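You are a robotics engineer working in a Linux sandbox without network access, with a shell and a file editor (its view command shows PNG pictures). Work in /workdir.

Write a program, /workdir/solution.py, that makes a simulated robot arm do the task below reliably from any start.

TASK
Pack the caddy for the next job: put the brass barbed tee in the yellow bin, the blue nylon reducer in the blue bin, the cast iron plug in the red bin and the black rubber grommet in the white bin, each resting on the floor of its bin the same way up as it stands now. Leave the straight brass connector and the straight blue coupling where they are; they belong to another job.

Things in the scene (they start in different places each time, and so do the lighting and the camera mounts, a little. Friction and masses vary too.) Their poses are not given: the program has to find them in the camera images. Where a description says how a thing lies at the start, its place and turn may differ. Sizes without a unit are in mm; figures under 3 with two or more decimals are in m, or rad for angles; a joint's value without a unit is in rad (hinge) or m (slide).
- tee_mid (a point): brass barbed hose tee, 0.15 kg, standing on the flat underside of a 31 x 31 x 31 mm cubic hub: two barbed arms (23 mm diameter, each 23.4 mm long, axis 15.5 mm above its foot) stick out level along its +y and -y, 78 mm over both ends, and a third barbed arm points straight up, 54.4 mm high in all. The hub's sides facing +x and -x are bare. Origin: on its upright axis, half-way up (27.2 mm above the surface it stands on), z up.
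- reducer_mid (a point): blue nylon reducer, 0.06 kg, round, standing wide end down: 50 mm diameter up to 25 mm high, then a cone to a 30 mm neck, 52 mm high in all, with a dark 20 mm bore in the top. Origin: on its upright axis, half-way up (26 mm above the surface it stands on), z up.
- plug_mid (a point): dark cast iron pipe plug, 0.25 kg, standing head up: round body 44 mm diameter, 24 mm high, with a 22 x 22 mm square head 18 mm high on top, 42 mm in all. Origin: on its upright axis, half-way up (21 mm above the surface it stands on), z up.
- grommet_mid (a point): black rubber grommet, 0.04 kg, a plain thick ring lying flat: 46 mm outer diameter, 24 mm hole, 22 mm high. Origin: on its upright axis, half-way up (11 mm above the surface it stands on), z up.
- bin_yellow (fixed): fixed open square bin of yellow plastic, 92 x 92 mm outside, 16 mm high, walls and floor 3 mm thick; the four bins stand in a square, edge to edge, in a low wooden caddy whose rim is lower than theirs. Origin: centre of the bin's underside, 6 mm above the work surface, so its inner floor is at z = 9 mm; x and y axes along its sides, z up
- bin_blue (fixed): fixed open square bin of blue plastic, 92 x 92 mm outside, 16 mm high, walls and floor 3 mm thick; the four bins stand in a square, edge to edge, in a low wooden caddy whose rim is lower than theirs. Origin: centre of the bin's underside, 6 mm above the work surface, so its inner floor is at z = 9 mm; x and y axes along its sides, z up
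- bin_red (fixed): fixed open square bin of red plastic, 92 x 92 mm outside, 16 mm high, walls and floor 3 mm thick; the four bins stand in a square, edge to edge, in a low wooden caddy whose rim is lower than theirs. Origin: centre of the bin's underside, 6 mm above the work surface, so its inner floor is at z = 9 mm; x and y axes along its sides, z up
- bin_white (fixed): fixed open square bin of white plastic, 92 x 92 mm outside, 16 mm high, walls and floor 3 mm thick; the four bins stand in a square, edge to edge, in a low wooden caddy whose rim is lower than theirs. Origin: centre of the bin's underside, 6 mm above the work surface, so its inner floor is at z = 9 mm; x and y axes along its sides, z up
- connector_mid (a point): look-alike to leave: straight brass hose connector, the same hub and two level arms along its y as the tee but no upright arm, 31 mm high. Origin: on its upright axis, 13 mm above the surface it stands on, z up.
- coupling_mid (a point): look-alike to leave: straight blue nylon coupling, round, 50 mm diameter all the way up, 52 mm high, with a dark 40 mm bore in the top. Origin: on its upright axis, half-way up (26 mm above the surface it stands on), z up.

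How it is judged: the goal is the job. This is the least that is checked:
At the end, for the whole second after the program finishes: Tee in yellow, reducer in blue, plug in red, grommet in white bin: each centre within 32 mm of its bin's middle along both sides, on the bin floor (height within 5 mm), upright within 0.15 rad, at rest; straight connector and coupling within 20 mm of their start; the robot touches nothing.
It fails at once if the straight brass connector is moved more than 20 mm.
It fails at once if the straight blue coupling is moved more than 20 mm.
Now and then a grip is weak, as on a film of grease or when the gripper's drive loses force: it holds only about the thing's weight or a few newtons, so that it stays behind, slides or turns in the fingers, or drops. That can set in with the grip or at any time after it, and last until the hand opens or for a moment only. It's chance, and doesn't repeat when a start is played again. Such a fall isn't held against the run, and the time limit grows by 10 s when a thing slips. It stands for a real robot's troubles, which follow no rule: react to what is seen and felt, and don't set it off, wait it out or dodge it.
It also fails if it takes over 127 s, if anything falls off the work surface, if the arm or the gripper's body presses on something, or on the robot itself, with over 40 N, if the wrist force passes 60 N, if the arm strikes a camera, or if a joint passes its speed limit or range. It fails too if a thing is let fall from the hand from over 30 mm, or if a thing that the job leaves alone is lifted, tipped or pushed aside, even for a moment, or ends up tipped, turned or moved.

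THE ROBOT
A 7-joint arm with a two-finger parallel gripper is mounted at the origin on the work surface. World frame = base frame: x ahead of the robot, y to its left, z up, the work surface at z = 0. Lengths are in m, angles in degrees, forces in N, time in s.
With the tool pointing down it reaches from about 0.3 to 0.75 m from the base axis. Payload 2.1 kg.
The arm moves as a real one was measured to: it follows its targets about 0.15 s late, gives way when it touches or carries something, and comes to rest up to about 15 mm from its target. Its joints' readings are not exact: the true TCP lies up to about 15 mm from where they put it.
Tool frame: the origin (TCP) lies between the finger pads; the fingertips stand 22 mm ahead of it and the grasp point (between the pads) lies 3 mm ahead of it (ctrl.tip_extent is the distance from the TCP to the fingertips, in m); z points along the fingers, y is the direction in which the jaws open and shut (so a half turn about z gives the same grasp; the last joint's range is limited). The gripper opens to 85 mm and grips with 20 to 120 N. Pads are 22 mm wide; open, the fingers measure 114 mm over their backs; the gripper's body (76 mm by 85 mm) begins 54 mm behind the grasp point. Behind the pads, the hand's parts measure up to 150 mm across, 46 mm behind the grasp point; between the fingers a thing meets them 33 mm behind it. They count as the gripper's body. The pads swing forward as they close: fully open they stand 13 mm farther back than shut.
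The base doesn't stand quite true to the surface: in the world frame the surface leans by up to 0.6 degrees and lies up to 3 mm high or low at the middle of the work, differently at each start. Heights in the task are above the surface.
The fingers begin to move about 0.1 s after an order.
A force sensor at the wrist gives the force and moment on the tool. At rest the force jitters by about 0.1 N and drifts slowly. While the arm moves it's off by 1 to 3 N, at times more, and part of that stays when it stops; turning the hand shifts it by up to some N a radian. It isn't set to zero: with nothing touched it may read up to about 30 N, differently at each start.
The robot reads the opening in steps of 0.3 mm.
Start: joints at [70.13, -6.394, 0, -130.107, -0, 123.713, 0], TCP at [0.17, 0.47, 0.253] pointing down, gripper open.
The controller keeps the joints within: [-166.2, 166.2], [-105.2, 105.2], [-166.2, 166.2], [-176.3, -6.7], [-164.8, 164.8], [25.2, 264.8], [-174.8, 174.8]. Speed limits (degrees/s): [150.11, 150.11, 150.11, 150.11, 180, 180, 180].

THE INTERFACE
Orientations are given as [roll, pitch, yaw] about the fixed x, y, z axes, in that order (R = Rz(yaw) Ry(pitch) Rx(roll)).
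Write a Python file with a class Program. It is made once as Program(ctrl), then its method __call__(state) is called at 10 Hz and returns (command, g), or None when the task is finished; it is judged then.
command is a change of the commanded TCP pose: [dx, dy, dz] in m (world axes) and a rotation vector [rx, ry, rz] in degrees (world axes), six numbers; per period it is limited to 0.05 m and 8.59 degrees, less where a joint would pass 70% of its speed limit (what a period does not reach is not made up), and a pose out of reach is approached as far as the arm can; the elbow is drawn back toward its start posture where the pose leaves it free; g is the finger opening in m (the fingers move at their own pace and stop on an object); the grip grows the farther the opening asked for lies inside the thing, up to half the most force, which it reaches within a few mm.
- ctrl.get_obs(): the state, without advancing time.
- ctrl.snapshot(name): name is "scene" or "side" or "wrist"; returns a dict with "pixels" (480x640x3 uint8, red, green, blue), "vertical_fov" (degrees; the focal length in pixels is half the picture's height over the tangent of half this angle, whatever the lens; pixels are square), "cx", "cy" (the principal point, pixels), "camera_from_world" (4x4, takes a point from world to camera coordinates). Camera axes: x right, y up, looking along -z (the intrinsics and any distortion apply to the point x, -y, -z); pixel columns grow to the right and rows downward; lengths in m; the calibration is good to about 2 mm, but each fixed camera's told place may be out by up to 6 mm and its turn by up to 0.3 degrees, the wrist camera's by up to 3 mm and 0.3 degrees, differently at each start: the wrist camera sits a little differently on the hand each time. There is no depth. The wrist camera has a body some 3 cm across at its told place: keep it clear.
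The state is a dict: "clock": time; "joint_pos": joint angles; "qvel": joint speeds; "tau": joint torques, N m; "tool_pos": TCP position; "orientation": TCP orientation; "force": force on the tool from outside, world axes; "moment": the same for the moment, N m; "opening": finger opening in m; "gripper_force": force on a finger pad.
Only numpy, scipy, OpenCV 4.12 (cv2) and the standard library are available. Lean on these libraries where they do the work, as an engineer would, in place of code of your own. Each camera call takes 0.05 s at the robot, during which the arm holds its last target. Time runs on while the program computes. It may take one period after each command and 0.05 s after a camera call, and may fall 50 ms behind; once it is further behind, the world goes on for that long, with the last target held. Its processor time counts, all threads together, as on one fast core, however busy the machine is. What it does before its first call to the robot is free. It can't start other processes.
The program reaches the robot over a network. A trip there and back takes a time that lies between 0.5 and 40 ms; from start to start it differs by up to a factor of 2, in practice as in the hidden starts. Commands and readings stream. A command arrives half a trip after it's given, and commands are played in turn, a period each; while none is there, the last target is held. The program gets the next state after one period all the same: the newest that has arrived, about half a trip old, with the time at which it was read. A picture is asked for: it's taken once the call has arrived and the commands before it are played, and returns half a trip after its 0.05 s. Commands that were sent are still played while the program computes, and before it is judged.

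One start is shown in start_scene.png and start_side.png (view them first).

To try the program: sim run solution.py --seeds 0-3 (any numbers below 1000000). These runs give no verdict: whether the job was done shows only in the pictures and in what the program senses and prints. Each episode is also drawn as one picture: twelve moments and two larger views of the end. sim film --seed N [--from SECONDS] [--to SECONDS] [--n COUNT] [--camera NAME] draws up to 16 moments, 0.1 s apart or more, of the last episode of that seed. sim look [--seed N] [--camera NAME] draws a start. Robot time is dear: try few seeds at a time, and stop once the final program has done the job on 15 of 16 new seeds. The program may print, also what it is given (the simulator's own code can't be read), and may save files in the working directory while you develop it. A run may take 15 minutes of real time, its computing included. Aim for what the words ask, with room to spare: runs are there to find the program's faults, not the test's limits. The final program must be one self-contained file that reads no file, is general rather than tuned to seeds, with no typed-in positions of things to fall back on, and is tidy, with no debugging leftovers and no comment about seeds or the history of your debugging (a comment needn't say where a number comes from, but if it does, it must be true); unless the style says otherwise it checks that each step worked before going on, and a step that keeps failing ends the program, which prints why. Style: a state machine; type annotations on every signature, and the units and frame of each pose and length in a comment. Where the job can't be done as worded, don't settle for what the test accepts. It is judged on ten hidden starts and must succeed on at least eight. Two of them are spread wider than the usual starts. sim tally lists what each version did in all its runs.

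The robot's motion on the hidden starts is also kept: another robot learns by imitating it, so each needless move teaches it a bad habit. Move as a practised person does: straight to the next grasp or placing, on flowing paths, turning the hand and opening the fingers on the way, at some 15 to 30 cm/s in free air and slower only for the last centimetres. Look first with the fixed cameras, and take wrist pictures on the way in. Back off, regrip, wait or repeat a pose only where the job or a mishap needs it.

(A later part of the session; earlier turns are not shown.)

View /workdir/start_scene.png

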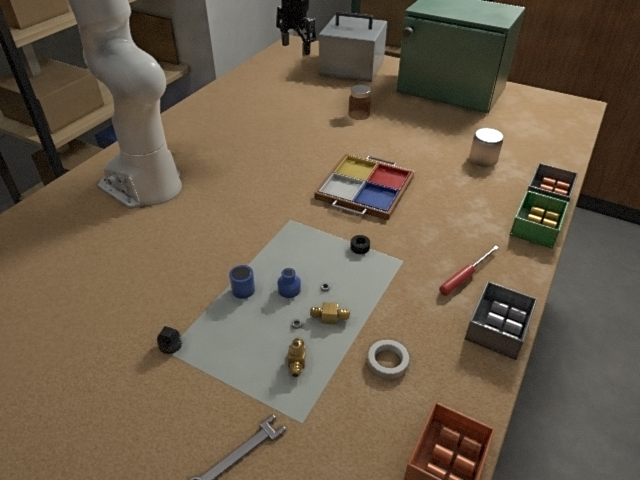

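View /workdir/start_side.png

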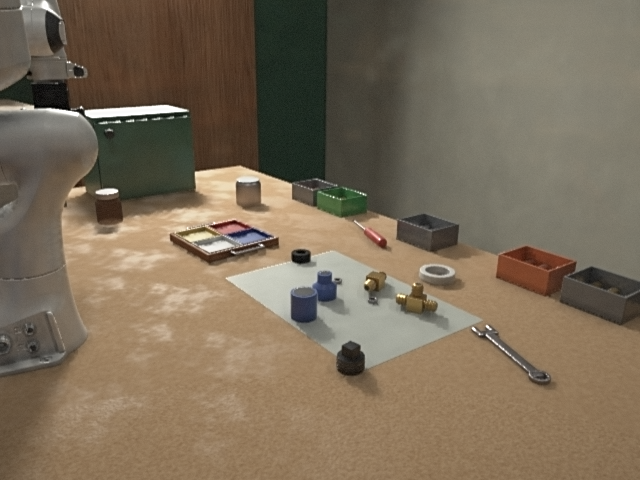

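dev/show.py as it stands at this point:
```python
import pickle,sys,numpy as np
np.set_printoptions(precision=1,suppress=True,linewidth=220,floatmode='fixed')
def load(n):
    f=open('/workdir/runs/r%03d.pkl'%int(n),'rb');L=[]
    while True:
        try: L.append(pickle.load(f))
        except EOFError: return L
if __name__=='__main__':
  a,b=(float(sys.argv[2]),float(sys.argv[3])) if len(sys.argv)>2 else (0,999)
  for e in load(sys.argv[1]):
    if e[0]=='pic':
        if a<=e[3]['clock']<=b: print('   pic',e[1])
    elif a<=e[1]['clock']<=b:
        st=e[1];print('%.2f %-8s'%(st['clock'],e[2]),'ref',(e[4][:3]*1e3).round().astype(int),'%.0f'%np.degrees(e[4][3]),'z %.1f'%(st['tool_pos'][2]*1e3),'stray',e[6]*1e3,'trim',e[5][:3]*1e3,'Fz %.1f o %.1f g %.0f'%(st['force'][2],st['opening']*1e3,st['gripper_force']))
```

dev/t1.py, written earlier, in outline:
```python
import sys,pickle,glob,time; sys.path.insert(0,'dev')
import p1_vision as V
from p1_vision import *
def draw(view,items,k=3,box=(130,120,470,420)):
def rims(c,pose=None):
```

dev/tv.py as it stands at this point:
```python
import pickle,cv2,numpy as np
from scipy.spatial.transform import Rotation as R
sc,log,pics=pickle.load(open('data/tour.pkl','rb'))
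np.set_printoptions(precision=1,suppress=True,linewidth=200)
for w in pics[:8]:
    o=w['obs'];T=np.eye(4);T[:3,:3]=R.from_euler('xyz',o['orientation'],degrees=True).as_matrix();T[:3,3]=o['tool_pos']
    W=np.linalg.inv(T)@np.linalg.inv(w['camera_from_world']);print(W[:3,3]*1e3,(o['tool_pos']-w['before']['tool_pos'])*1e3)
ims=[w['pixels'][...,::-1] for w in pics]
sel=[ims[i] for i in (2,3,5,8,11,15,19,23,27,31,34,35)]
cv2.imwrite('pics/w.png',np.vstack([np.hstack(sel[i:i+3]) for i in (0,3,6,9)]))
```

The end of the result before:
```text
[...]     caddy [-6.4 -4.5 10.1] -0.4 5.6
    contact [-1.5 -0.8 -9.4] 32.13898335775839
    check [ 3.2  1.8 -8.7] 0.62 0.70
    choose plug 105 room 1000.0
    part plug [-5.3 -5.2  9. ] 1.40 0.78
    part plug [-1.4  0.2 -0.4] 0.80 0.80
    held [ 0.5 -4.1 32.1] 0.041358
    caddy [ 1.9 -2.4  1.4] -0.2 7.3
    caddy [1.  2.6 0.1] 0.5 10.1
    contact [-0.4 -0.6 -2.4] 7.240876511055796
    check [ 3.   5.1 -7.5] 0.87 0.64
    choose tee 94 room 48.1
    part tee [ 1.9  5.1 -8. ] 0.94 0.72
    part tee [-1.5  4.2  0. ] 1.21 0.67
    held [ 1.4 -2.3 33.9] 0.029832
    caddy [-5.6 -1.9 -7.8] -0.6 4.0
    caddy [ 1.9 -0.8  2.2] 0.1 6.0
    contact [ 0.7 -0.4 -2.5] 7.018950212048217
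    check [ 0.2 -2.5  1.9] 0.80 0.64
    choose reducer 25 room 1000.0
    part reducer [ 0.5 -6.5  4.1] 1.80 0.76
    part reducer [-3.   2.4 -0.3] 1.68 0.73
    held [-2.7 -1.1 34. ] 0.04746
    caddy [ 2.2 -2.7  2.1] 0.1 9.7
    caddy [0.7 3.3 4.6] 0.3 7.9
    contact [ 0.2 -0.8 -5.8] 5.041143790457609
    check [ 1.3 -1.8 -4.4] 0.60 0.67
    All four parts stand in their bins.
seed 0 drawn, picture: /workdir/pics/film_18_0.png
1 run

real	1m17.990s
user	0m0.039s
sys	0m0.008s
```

View /workdir/pics/film_18_0.png

```bash
cd /workdir; python3 dev/show.py 0 2.5 17.5; cat > dev/pics.py <<'E'
import sys; sys.path.insert(0,'dev')
from t1 import *
from show import load
L=[e for e in load(sys.argv[1]) if e[0]=='pic']
K={k.name:k for p in LOOK_ALIKES for k in p}
a=int(sys.argv[2]) if len(sys.argv)>2 else 3
ims=[]
for i,e in list(enumerate(L))[a:a+20]:
    v=View.of(e[2]);im=np.uint8(v.rgb[...,::-1]).copy()
    cv2.putText(im,'%d %.1f %s %s'%(i,e[3]['clock'],e[4],e[5]),(5,25),0,.8,(255,255,255),2)
    ims.append(cv2.resize(im,None,fx=.62,fy=.62,interpolation=cv2.INTER_AREA))
while len(ims)%5: ims.append(ims[0]*0)
cv2.imwrite('pics/w.png',np.vstack([np.hstack(ims[i:i+5]) for i in range(0,len(ims),5)]))
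E
python3 dev/pics.py 0
```

View /workdir/pics/w.png

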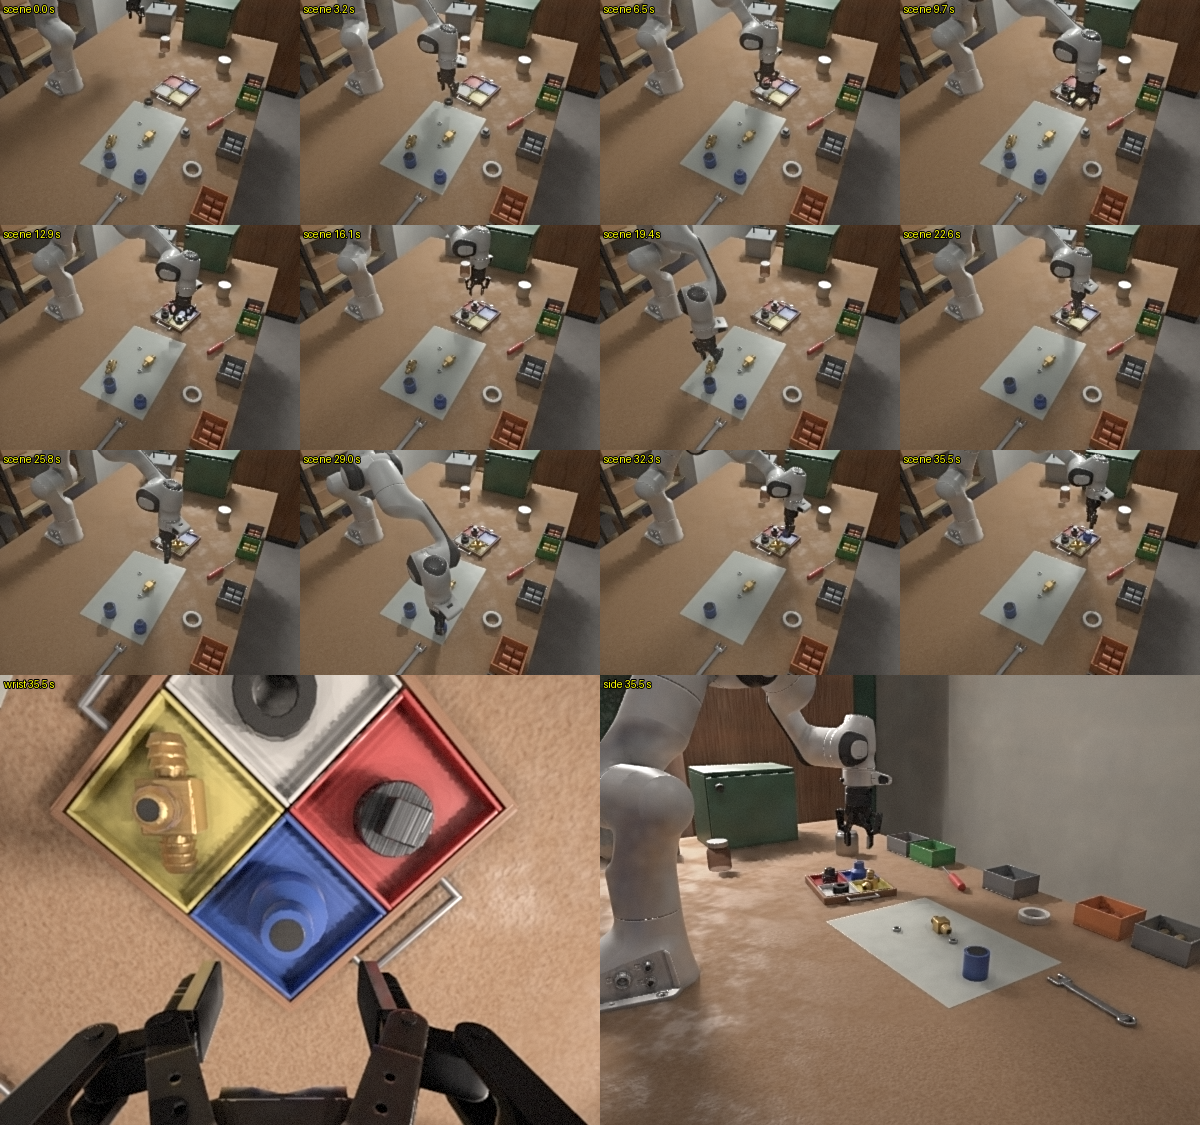

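```text
2.50 REACH    ref [431 122 121] 70 z 153.5 stray [-3.6 -8.2  2.5] trim [-0.6 -0.2  0.9] Fz -8.6 o 66.1 g 0
   pic wrist
2.60 REACH    ref [444 107 112] 70 z 145.2 stray [-5.4 -8.9  2.2] trim [-0.5 -0.1  0.9] Fz -8.2 o 66.1 g 0
2.77 REACH    ref [455  95  99] 70 z 128.9 stray [-8.2 -6.4  5.8] trim [-0.3  0.1  0.8] Fz -9.7 o 66.1 g 0
2.88 REACH    ref [462  87  85] 70 z 120.8 stray [-4.8 -8.4  0.7] trim [0.2 1.0 0.7] Fz -8.3 o 66.1 g 0
2.98 REACH    ref [467  81  72] 70 z 113.4 stray [-8.3 -1.5  2.8] trim [0.6 1.0 0.6] Fz -7.4 o 66.1 g 0
3.08 REACH    ref [468  80  60] 70 z 103.0 stray [-8.5 -2.3  5.4] trim [0.9 1.1 0.5] Fz -6.8 o 66.1 g 0
3.17 REACH    ref [468  80  51] 70 z 89.4 stray [-8.1 -4.7  5.7] trim [1.4 1.4 0.3] Fz -8.4 o 66.1 g 0
   pic wrist
3.27 REACH    ref [464  82  52] 70 z 74.4 stray [-8.0 -4.2  3.9] trim [2.5 1.9 0.1] Fz -7.6 o 66.1 g 0
3.45 REACH    ref [463  82  49] 70 z 52.7 stray [-6.5 -0.8  0.1] trim [5.1 2.0 0.1] Fz -8.5 o 66.1 g 0
3.55 REACH    ref [463  82  49] 70 z 48.1 stray [-5.3  0.6 -3.3] trim [6.0 1.5 1.2] Fz -9.2 o 66.1 g 0
3.65 DESCEND  ref [463  82  43] 70 z 47.9 stray [-0.6  0.6 -3.5] trim [5.1 1.4 2.0] Fz -8.3 o 66.1 g 0
3.75 DESCEND  ref [463  82  34] 70 z 47.9 stray [ 1.0  0.9 -1.4] trim [4.7 1.3 1.8] Fz -8.4 o 66.1 g 0
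3.85 DESCEND  ref [463  82  29] 70 z 47.6 stray [ 1.7 -0.0 -0.6] trim [4.4 1.4 1.9] Fz -7.9 o 66.1 g 0
3.95 DESCEND  ref [463  82  29] 70 z 45.6 stray [1.6 0.1 3.7] trim [3.9 1.3 0.9] Fz -7.4 o 66.1 g 0
4.05 DESCEND  ref [463  82  29] 70 z 39.6 stray [0.8 0.5 6.4] trim [3.9 1.1 0.2] Fz -7.7 o 66.1 g 0
4.15 GRIP     ref [463  82  29] 70 z 32.8 stray [-0.1  0.4  3.8] trim [ 4.2  1.0 -0.3] Fz -8.6 o 66.1 g 0
4.25 GRIP     ref [463  82  29] 70 z 28.7 stray [-0.4  0.4 -0.1] trim [ 4.2  1.0 -0.3] Fz -8.2 o 66.1 g 0
4.35 GRIP     ref [463  82  29] 70 z 27.9 stray [ 0.0  0.7 -0.9] trim [ 4.2  1.0 -0.3] Fz -8.4 o 56.6 g 0
4.45 CARRY    ref [463  82  38] 70 z 28.4 stray [ 0.8  0.8 -0.4] trim [ 4.2  1.0 -0.3] Fz -8.2 o 43.4 g 61
4.55 CARRY    ref [463  82  52] 70 z 28.8 stray [ 1.2  0.8 -0.0] trim [ 3.6  0.6 -0.3] Fz -8.4 o 43.4 g 61
4.65 CARRY    ref [464  85  67] 71 z 28.8 stray [ 1.3  1.0 -0.9] trim [3.2 0.3 0.1] Fz -9.1 o 43.4 g 61
4.75 CARRY    ref [466  91  78] 74 z 32.9 stray [ 4.2  1.2 -6.1] trim [1.6 0.1 1.1] Fz -9.3 o 43.4 g 61
4.85 CARRY    ref [468 100  85] 78 z 44.3 stray [ 9.5  2.9 -9.1] trim [-2.2 -1.1  1.6] Fz -9.8 o 43.4 g 61
4.95 CARRY    ref [471 112  87] 83 z 60.4 stray [10.9  3.5 -8.0] trim [-3.8 -1.7  1.9] Fz -8.5 o 43.4 g 61
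5.05 CARRY    ref [475 127  87] 89 z 76.1 stray [ 8.0  3.4 -3.1] trim [-4.1 -1.9  2.0] Fz -8.1 o 43.4 g 61
5.15 CARRY    ref [479 141  87] 95 z 86.6 stray [2.5 3.8 1.0] trim [-4.1 -2.0  2.0] Fz -8.6 o 43.4 g 61
5.25 CARRY    ref [483 155  87] 102 z 90.7 stray [-2.2  4.4  3.3] trim [-4.0 -2.2  1.9] Fz -7.6 o 43.4 g 61
   pic wrist
5.35 CARRY    ref [488 168  88] 108 z 91.9 stray [-5.6  4.5  4.5] trim [-3.9 -2.2  1.8] Fz -7.4 o 43.4 g 61
5.58 CARRY    ref [493 179  85] 113 z 90.4 stray [-6.4  3.5  3.0] trim [-3.7 -2.3  1.7] Fz -7.9 o 43.4 g 61
5.68 CARRY    ref [497 188  79] 118 z 88.8 stray [-4.4  4.2  1.4] trim [-2.2 -3.8  1.2] Fz -8.1 o 43.4 g 61
5.78 CARRY    ref [500 195  73] 121 z 89.2 stray [-5.7 -0.2  2.0] trim [-2.0 -3.8  1.2] Fz -7.5 o 43.4 g 61
5.88 CARRY    ref [502 200  68] 124 z 88.2 stray [-6.4  0.9  3.9] trim [-1.9 -3.8  1.1] Fz -6.5 o 43.4 g 61
5.98 CARRY    ref [503 203  65] 125 z 83.0 stray [-6.5  1.3  4.6] trim [-1.7 -3.8  1.0] Fz -7.2 o 43.4 g 61
6.08 CARRY    ref [503 203  63] 125 z 75.0 stray [-6.8 -0.1  2.4] trim [-1.4 -3.8  0.9] Fz -8.7 o 43.4 g 61
   pic wrist
6.18 CARRY    ref [503 203  70] 125 z 67.7 stray [-6.5 -1.7  0.1] trim [-0.9 -3.7  0.9] Fz -8.0 o 43.4 g 61
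6.36 CARRY    ref [498 200  78] 125 z 61.7 stray [-4.7 -2.5 -1.3] trim [ 0.6 -2.8  1.3] Fz -8.7 o 43.4 g 61
6.46 SET_DOWN ref [497 199  77] 125 z 62.5 stray [-2.8 -2.2 -1.0] trim [ 1.0 -2.2  1.6] Fz -8.9 o 43.4 g 61
6.56 SET_DOWN ref [497 199  70] 125 z 65.8 stray [ 0.6 -1.1 -4.7] trim [-0.2 -2.3  2.5] Fz -9.1 o 43.4 g 61
6.66 SET_DOWN ref [497 199  59] 125 z 70.8 stray [ 6.3  1.8 -6.6] trim [-1.7 -2.9  3.3] Fz -8.2 o 43.4 g 61
6.76 SET_DOWN ref [497 199  52] 125 z 73.1 stray [ 6.8  2.2 -2.8] trim [-3.3 -3.5  3.7] Fz -7.3 o 43.4 g 61
6.86 SET_DOWN ref [497 199  49] 125 z 69.3 stray [2.1 0.6 0.4] trim [-2.9 -3.2  3.4] Fz -6.9 o 43.4 g 61
6.96 SET_DOWN ref [497 199  46] 125 z 61.9 stray [-4.7 -2.1  4.0] trim [-0.0 -2.0  3.0] Fz -8.0 o 43.4 g 61
7.06 SET_DOWN ref [497 199  43] 125 z 55.1 stray [-7.8 -3.5  3.8] trim [ 2.2 -1.0  2.5] Fz -8.3 o 43.4 g 61
7.16 SET_DOWN ref [497 199  40] 125 z 50.7 stray [-6.8 -3.2  2.4] trim [ 3.3 -0.5  2.1] Fz -7.6 o 43.4 g 61
7.26 SET_DOWN ref [497 199  37] 125 z 47.8 stray [-4.6 -2.3  2.4] trim [ 4.0 -0.1  1.5] Fz -8.6 o 43.4 g 61
7.36 SET_DOWN ref [497 199  34] 125 z 45.0 stray [-2.8 -1.5  2.6] trim [4.6 0.3 0.9] Fz -8.0 o 43.4 g 61
7.46 SET_DOWN ref [497 199  31] 125 z 41.7 stray [-1.9 -1.1  2.3] trim [4.9 0.5 0.4] Fz -8.2 o 43.4 g 61
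7.56 RELEASE  ref [497 199  37] 125 z 38.2 stray [-1.5 -0.8  1.9] trim [5.3 0.6 0.1] Fz 23.8 o 43.4 g 65
7.66 RELEASE  ref [497 199  37] 125 z 38.4 stray [-1.4 -0.8  5.0] trim [5.3 0.6 0.1] Fz -1.0 o 43.4 g 62
7.76 WITHDRAW ref [497 199  43] 125 z 37.8 stray [-1.0 -0.6  6.6] trim [5.3 0.6 0.1] Fz -8.0 o 52.9 g 0
7.86 WITHDRAW ref [497 199  54] 125 z 37.5 stray [-0.5 -0.5  0.3] trim [5.5 0.9 0.0] Fz -7.9 o 54.9 g 0
7.96 WITHDRAW ref [497 199  70] 125 z 37.9 stray [ 0.1 -0.2  0.2] trim [ 5.3  0.8 -0.0] Fz -8.3 o 54.9 g 0
8.06 WITHDRAW ref [497 199  88] 125 z 40.6 stray [ 3.0  1.1 -3.2] trim [3.8 0.2 0.9] Fz -9.4 o 54.9 g 0
8.16 WITHDRAW ref [497 199 106] 125 z 49.0 stray [ 8.2  3.3 -6.3] trim [ 0.6 -1.1  1.5] Fz -9.3 o 54.9 g 0
   pic wrist
8.26 REACH    ref [502 193 120] 124 z 64.3 stray [11.3  4.8 -7.7] trim [-2.8 -2.6  1.8] Fz -9.4 o 54.9 g 0
8.43 REACH    ref [512 182 129] 124 z 100.4 stray [ 9.5  4.4 -3.1] trim [-5.6 -3.9  1.9] Fz -6.5 o 54.9 g 0
8.53 REACH    ref [525 168 135] 122 z 113.9 stray [7.1 2.5 6.3] trim [-6.2 -3.8  1.0] Fz -7.9 o 63.4 g 0
8.63 REACH    ref [542 150 135] 121 z 122.3 stray [1.3 1.1 1.4] trim [-5.9 -3.8  1.0] Fz -9.0 o 64.1 g 0
8.73 REACH    ref [559 131 135] 119 z 129.6 stray [-1.9 -2.1 -0.3] trim [-5.8 -3.7  1.0] Fz -7.2 o 64.1 g 0
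8.83 REACH    ref [576 113 135] 118 z 136.1 stray [-3.2 -5.9  1.3] trim [-5.7 -3.5  1.0] Fz -8.7 o 64.1 g 0
8.93 REACH    ref [594  94 135] 116 z 140.3 stray [-5.1 -8.8  5.2] trim [-5.6 -3.3  0.9] Fz -7.1 o 64.1 g 0
9.03 REACH    ref [611  75 135] 115 z 141.2 stray [ -5.9 -11.0   6.0] trim [-5.5 -3.1  0.8] Fz -5.6 o 64.1 g 0
9.13 REACH    ref [628  57 135] 113 z 139.9 stray [ -6.0 -11.6   4.8] trim [-5.4 -2.9  0.7] Fz -7.3 o 64.1 g 0
9.23 REACH    ref [646  38 135] 112 z 138.5 stray [ -6.0 -11.4   3.3] trim [-5.3 -2.7  0.6] Fz -8.8 o 64.1 g 0
9.33 REACH    ref [663  19 135] 110 z 137.8 stray [ -6.0 -11.1   2.7] trim [-5.2 -2.6  0.6] Fz -8.9 o 64.1 g 0
9.43 REACH    ref [680   2 135] 109 z 138.0 stray [ -6.2 -11.0   2.9] trim [-5.1 -2.4  0.5] Fz -7.1 o 64.1 g 0
9.53 REACH    ref [693 -13 126] 107 z 138.5 stray [ -6.7 -11.0   3.3] trim [-5.0 -2.2  0.5] Fz -8.6 o 64.1 g 0
   pic wrist
9.63 REACH    ref [702 -27 117] 106 z 138.7 stray [ -7.4 -10.6   3.6] trim [-4.8 -2.0  0.4] Fz -7.5 o 64.1 g 0
9.81 REACH    ref [709 -37 106] 106 z 131.9 stray [-10.0  -8.2   4.2] trim [-4.6 -1.8  0.3] Fz -7.8 o 64.1 g 0
9.91 REACH    ref [713 -44  96] 105 z 123.2 stray [ -6.0 -11.1  -2.2] trim [-4.0 -0.7  0.5] Fz -8.6 o 64.1 g 0
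10.01 REACH    ref [715 -47  87] 105 z 114.3 stray [-8.2 -4.9 -1.8] trim [-3.5 -0.5  0.6] Fz -8.9 o 64.1 g 0
10.11 REACH    ref [715 -47  80] 105 z 104.2 stray [-9.1 -4.8 -1.2] trim [-3.0 -0.2  0.7] Fz -8.2 o 64.1 g 0
   pic wrist
10.21 REACH    ref [714 -47  79] 105 z 93.3 stray [-9.3 -6.0 -1.6] trim [-2.0  0.4  0.7] Fz -8.3 o 64.1 g 0
10.38 REACH    ref [714 -47  78] 105 z 78.1 stray [-7.8 -4.1 -2.7] trim [1.0 1.9 1.1] Fz -9.2 o 64.1 g 0
10.48 REACH    ref [714 -47  78] 105 z 76.2 stray [-6.2 -2.0 -3.5] trim [2.2 1.9 2.3] Fz -8.4 o 64.1 g 0
10.58 DESCEND  ref [714 -47  72] 105 z 77.4 stray [-3.4 -0.6 -1.3] trim [1.9 1.5 2.2] Fz -7.7 o 64.1 g 0
10.68 DESCEND  ref [714 -47  61] 105 z 78.9 stray [-1.8  0.1  1.2] trim [2.4 1.6 1.2] Fz -7.5 o 64.1 g 0
10.78 DESCEND  ref [714 -47  49] 105 z 78.8 stray [-1.5 -0.5  1.6] trim [3.1 2.0 0.9] Fz -7.2 o 64.1 g 0
10.88 DESCEND  ref [714 -47  42] 105 z 73.8 stray [-3.4 -0.9  2.7] trim [4.2 2.2 0.5] Fz -6.4 o 64.1 g 0
10.98 DESCEND  ref [714 -47  39] 105 z 62.5 stray [-6.4 -0.5  2.4] trim [6.5 2.2 0.3] Fz -7.4 o 64.1 g 0
11.08 DESCEND  ref [714 -47  39] 105 z 48.7 stray [-6.9  0.2  0.2] trim [8.3 2.0 0.3] Fz -9.2 o 64.1 g 0
11.18 DESCEND  ref [714 -47  39] 105 z 38.6 stray [-5.1  0.9 -2.7] trim [8.9 1.6 0.7] Fz -9.7 o 64.1 g 0
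11.28 GRIP     ref [714 -47  39] 105 z 35.5 stray [-1.8  1.1 -3.2] trim [8.7 1.3 1.6] Fz -8.8 o 64.1 g 0
11.38 GRIP     ref [714 -47  39] 105 z 37.3 stray [ 1.1  1.0 -1.4] trim [8.7 1.3 1.6] Fz -8.0 o 64.1 g 0
11.48 GRIP     ref [714 -47  39] 105 z 39.2 stray [3.1 0.7 0.5] trim [8.7 1.3 1.6] Fz -8.5 o 54.6 g 0
11.58 CARRY    ref [714 -47  48] 105 z 40.3 stray [3.9 0.4 1.5] trim [8.7 1.3 1.6] Fz -9.7 o 41.4 g 62
11.68 CARRY    ref [714 -47  62] 105 z 40.1 stray [4.3 0.7 1.4] trim [6.5 1.0 0.9] Fz -7.4 o 41.4 g 61
11.78 CARRY    ref [711 -43  78] 105 z 40.4 stray [4.7 0.7 0.8] trim [5.3 0.8 0.8] Fz -11.3 o 41.4 g 61
11.88 CARRY    ref [705 -33  90] 106 z 43.4 stray [ 6.6  0.9 -5.5] trim [3.6 0.6 1.9] Fz -13.0 o 41.4 g 61
11.98 CARRY    ref [697 -19  98] 107 z 54.2 stray [11.1  1.7 -9.2] trim [-0.6 -0.0  2.4] Fz -12.2 o 41.4 g 61
12.08 CARRY    ref [686  -1 101] 108 z 71.3 stray [16.4  1.9 -8.0] trim [-3.6 -0.3  2.7] Fz -11.4 o 41.4 g 61
12.18 CARRY    ref [673  21 101] 109 z 87.0 stray [17.3  2.7 -3.8] trim [-4.7 -0.5  2.8] Fz -9.2 o 41.4 g 61
12.28 CARRY    ref [660  43 101] 110 z 95.7 stray [14.0  4.8 -2.4] trim [-5.1 -0.7  2.9] Fz -10.0 o 41.4 g 61
12.38 CARRY    ref [647  65 101] 112 z 97.2 stray [ 7.8  8.0 -3.7] trim [-5.3 -0.9  3.0] Fz -11.0 o 41.4 g 61
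12.48 CARRY    ref [633  87 101] 113 z 95.6 stray [ 1.7 10.4 -5.3] trim [-5.3 -1.1  3.1] Fz -10.6 o 41.4 g 61
12.58 CARRY    ref [620 109 101] 114 z 94.4 stray [-1.2 11.7 -6.4] trim [-5.3 -1.3  3.2] Fz -11.4 o 41.4 g 61
12.68 CARRY    ref [607 131 101] 116 z 94.3 stray [-2.4 11.4 -6.5] trim [-5.3 -1.5  3.3] Fz -11.1 o 41.4 g 61
12.78 CARRY    ref [594 153 101] 117 z 94.8 stray [-3.2 10.5 -6.0] trim [-5.2 -1.7  3.4] Fz -10.5 o 41.4 g 61
12.88 CARRY    ref [581 175 101] 118 z 95.4 stray [-4.1  9.9 -5.4] trim [-5.1 -1.9  3.5] Fz -10.6 o 41.4 g 61
12.98 CARRY    ref [568 197 101] 119 z 95.8 stray [-5.1 10.0 -5.0] trim [-5.1 -2.0  3.6] Fz -10.3 o 41.4 g 61
13.08 CARRY    ref [555 219 101] 121 z 96.1 stray [-6.1 10.1 -4.8] trim [-4.9 -2.2  3.7] Fz -10.5 o 41.4 g 61
13.18 CARRY    ref [543 239 101] 122 z 96.3 stray [-6.9  9.9 -4.6] trim [-4.8 -2.4  3.8] Fz -10.4 o 41.4 g 61
13.28 CARRY    ref [532 256  95] 123 z 96.5 stray [-7.5  9.6 -4.3] trim [-4.7 -2.6  3.8] Fz -12.0 o 41.4 g 61
   pic wrist
13.38 CARRY    ref [525 269  89] 124 z 96.8 stray [-8.0  9.0 -4.1] trim [-4.6 -2.7  3.9] Fz -11.4 o 41.4 g 61
13.56 CARRY    ref [520 279  85] 124 z 93.8 stray [-8.3  5.7 -1.9] trim [-4.4 -2.8  4.0] Fz -11.2 o 41.4 g 61
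13.66 CARRY    ref [517 284  85] 125 z 90.8 stray [-11.2   7.1  -3.4] trim [-3.2 -3.6  4.3] Fz -10.7 o 41.4 g 61
13.76 CARRY    ref [516 286  80] 125 z 88.0 stray [-8.4 -1.1 -0.5] trim [-2.6 -3.4  4.3] Fz -10.9 o 41.4 g 61
   pic wrist
13.86 CARRY    ref [516 288  81] 125 z 86.2 stray [-8.2 -2.9  1.0] trim [-2.1 -3.1  4.2] Fz -11.2 o 41.4 g 61
14.03 CARRY    ref [516 288  77] 125 z 83.7 stray [-8.7 -1.1  3.2] trim [ 0.5 -2.9  3.4] Fz -10.7 o 41.4 g 61
14.13 CARRY    ref [516 288  77] 125 z 81.9 stray [-8.1 -1.7  2.0] trim [ 3.0 -2.3  3.0] Fz -11.2 o 41.4 g 61
14.23 CARRY    ref [516 288  77] 125 z 81.2 stray [-7.4 -3.7  0.4] trim [ 4.1 -1.0  3.3] Fz -10.5 o 41.4 g 61
14.33 CARRY    ref [516 288  77] 125 z 79.6 stray [-5.5 -3.6  2.2] trim [ 5.1 -0.1  2.4] Fz -10.6 o 41.4 g 61
14.43 CARRY    ref [516 288  77] 125 z 77.8 stray [-4.0 -3.6  0.5] trim [6.1 0.6 2.5] Fz -11.6 o 41.4 g 61
14.53 SET_DOWN ref [516 288  72] 125 z 77.1 stray [-3.5 -2.8 -0.3] trim [6.9 1.2 3.0] Fz -10.8 o 41.4 g 61
14.63 SET_DOWN ref [516 288  61] 125 z 77.2 stray [-3.0 -1.6 -0.2] trim [7.6 1.4 2.8] Fz -11.2 o 41.4 g 61
14.73 SET_DOWN ref [516 288  56] 125 z 76.8 stray [-2.4 -0.9 -0.0] trim [8.1 1.5 2.7] Fz -10.2 o 41.4 g 61
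14.83 SET_DOWN ref [516 288  53] 125 z 72.4 stray [-2.2 -0.9  1.7] trim [8.6 1.8 2.3] Fz -10.1 o 41.4 g 61
14.93 SET_DOWN ref [516 288  50] 125 z 63.5 stray [-2.4 -1.3  2.6] trim [9.3 2.3 2.0] Fz -11.1 o 41.4 g 61
15.03 SET_DOWN ref [516 288  47] 125 z 54.9 stray [-1.8 -1.4 -1.2] trim [9.7 2.6 2.4] Fz -11.6 o 41.4 g 61
15.13 RELEASE  ref [516 288  49] 125 z 50.0 stray [-0.4 -0.6 -3.1] trim [9.4 2.5 3.4] Fz -3.5 o 41.4 g 62
15.23 RELEASE  ref [516 288  49] 125 z 50.3 stray [1.7 0.4 0.2] trim [9.4 2.5 3.4] Fz -10.4 o 41.4 g 61
15.33 WITHDRAW ref [516 288  54] 125 z 49.7 stray [2.1 0.8 2.2] trim [9.4 2.5 3.4] Fz -8.8 o 50.9 g 0
15.43 WITHDRAW ref [516 288  65] 125 z 50.8 stray [3.4 1.7 1.9] trim [7.6 1.7 2.4] Fz -8.1 o 52.9 g 0
15.53 WITHDRAW ref [516 288  82] 125 z 52.0 stray [5.0 2.5 2.5] trim [6.0 0.8 1.6] Fz -8.5 o 52.9 g 0
15.63 WITHDRAW ref [516 288 100] 125 z 54.7 stray [ 7.0  3.5 -0.9] trim [ 4.1 -0.1  2.4] Fz -9.7 o 52.9 g 0
15.73 WITHDRAW ref [516 288 116] 125 z 62.4 stray [10.0  4.9 -4.7] trim [ 0.8 -1.7  2.8] Fz -9.1 o 52.9 g 0
   pic wrist
15.83 REACH    ref [515 279 131] 125 z 78.0 stray [12.3  5.5 -5.8] trim [-2.8 -3.2  3.1] Fz -9.1 o 52.9 g 0
16.01 REACH    ref [513 266 141] 124 z 114.0 stray [10.2  2.7  0.0] trim [-5.9 -3.7  3.0] Fz -5.5 o 52.9 g 0
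16.11 REACH    ref [510 246 147] 123 z 126.1 stray [7.6 0.3 8.3] trim [-6.5 -2.9  1.9] Fz -7.1 o 50.9 g 0
16.21 REACH    ref [507 222 148] 121 z 133.4 stray [5.6 0.1 1.4] trim [-6.9 -3.0  1.9] Fz -8.7 o 50.9 g 0
16.31 REACH    ref [503 197 148] 120 z 139.7 stray [ 5.0 -1.2 -2.1] trim [-7.1 -3.0  2.0] Fz -7.7 o 50.9 g 0
16.41 REACH    ref [499 171 148] 118 z 144.2 stray [ 5.4 -3.7 -3.2] trim [-7.3 -2.9  2.1] Fz -6.8 o 50.9 g 0
16.51 REACH    ref [496 146 148] 117 z 145.4 stray [ 4.2 -7.1 -2.9] trim [-7.4 -2.7  2.1] Fz -7.1 o 50.9 g 0
16.61 REACH    ref [492 121 148] 115 z 145.2 stray [  1.6 -10.6  -3.0] trim [-7.4 -2.5  2.2] Fz -8.3 o 50.9 g 0
16.71 REACH    ref [488  96 148] 114 z 145.4 stray [ -1.1 -12.0  -2.9] trim [-7.4 -2.3  2.2] Fz -8.0 o 50.9 g 0
16.81 REACH    ref [485  71 148] 112 z 146.1 stray [ -3.0 -12.0  -2.2] trim [-7.3 -2.1  2.3] Fz -7.0 o 50.9 g 0
16.91 REACH    ref [481  45 148] 111 z 146.5 stray [ -3.9 -11.7  -1.8] trim [-7.3 -1.9  2.3] Fz -8.3 o 50.9 g 0
17.01 REACH    ref [478  20 148] 110 z 146.7 stray [ -4.6 -11.7  -1.6] trim [-7.2 -1.7  2.3] Fz -7.6 o 50.9 g 0
17.11 REACH    ref [474  -5 148] 108 z 146.7 stray [ -5.2 -11.7  -1.6] trim [-7.1 -1.5  2.4] Fz -6.0 o 50.9 g 0
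17.21 REACH    ref [470 -30 148] 107 z 146.9 stray [ -5.7 -11.4  -1.4] trim [-7.0 -1.3  2.4] Fz -8.6 o 50.9 g 0
17.31 REACH    ref [467 -56 148] 105 z 147.1 stray [ -6.2 -10.8  -1.2] trim [-6.9 -1.1  2.4] Fz -8.3 o 50.9 g 0
17.41 REACH    ref [463 -81 148] 104 z 147.4 stray [ -6.7 -10.2  -0.8] trim [-6.8 -0.9  2.4] Fz -9.0 o 50.9 g 0
```

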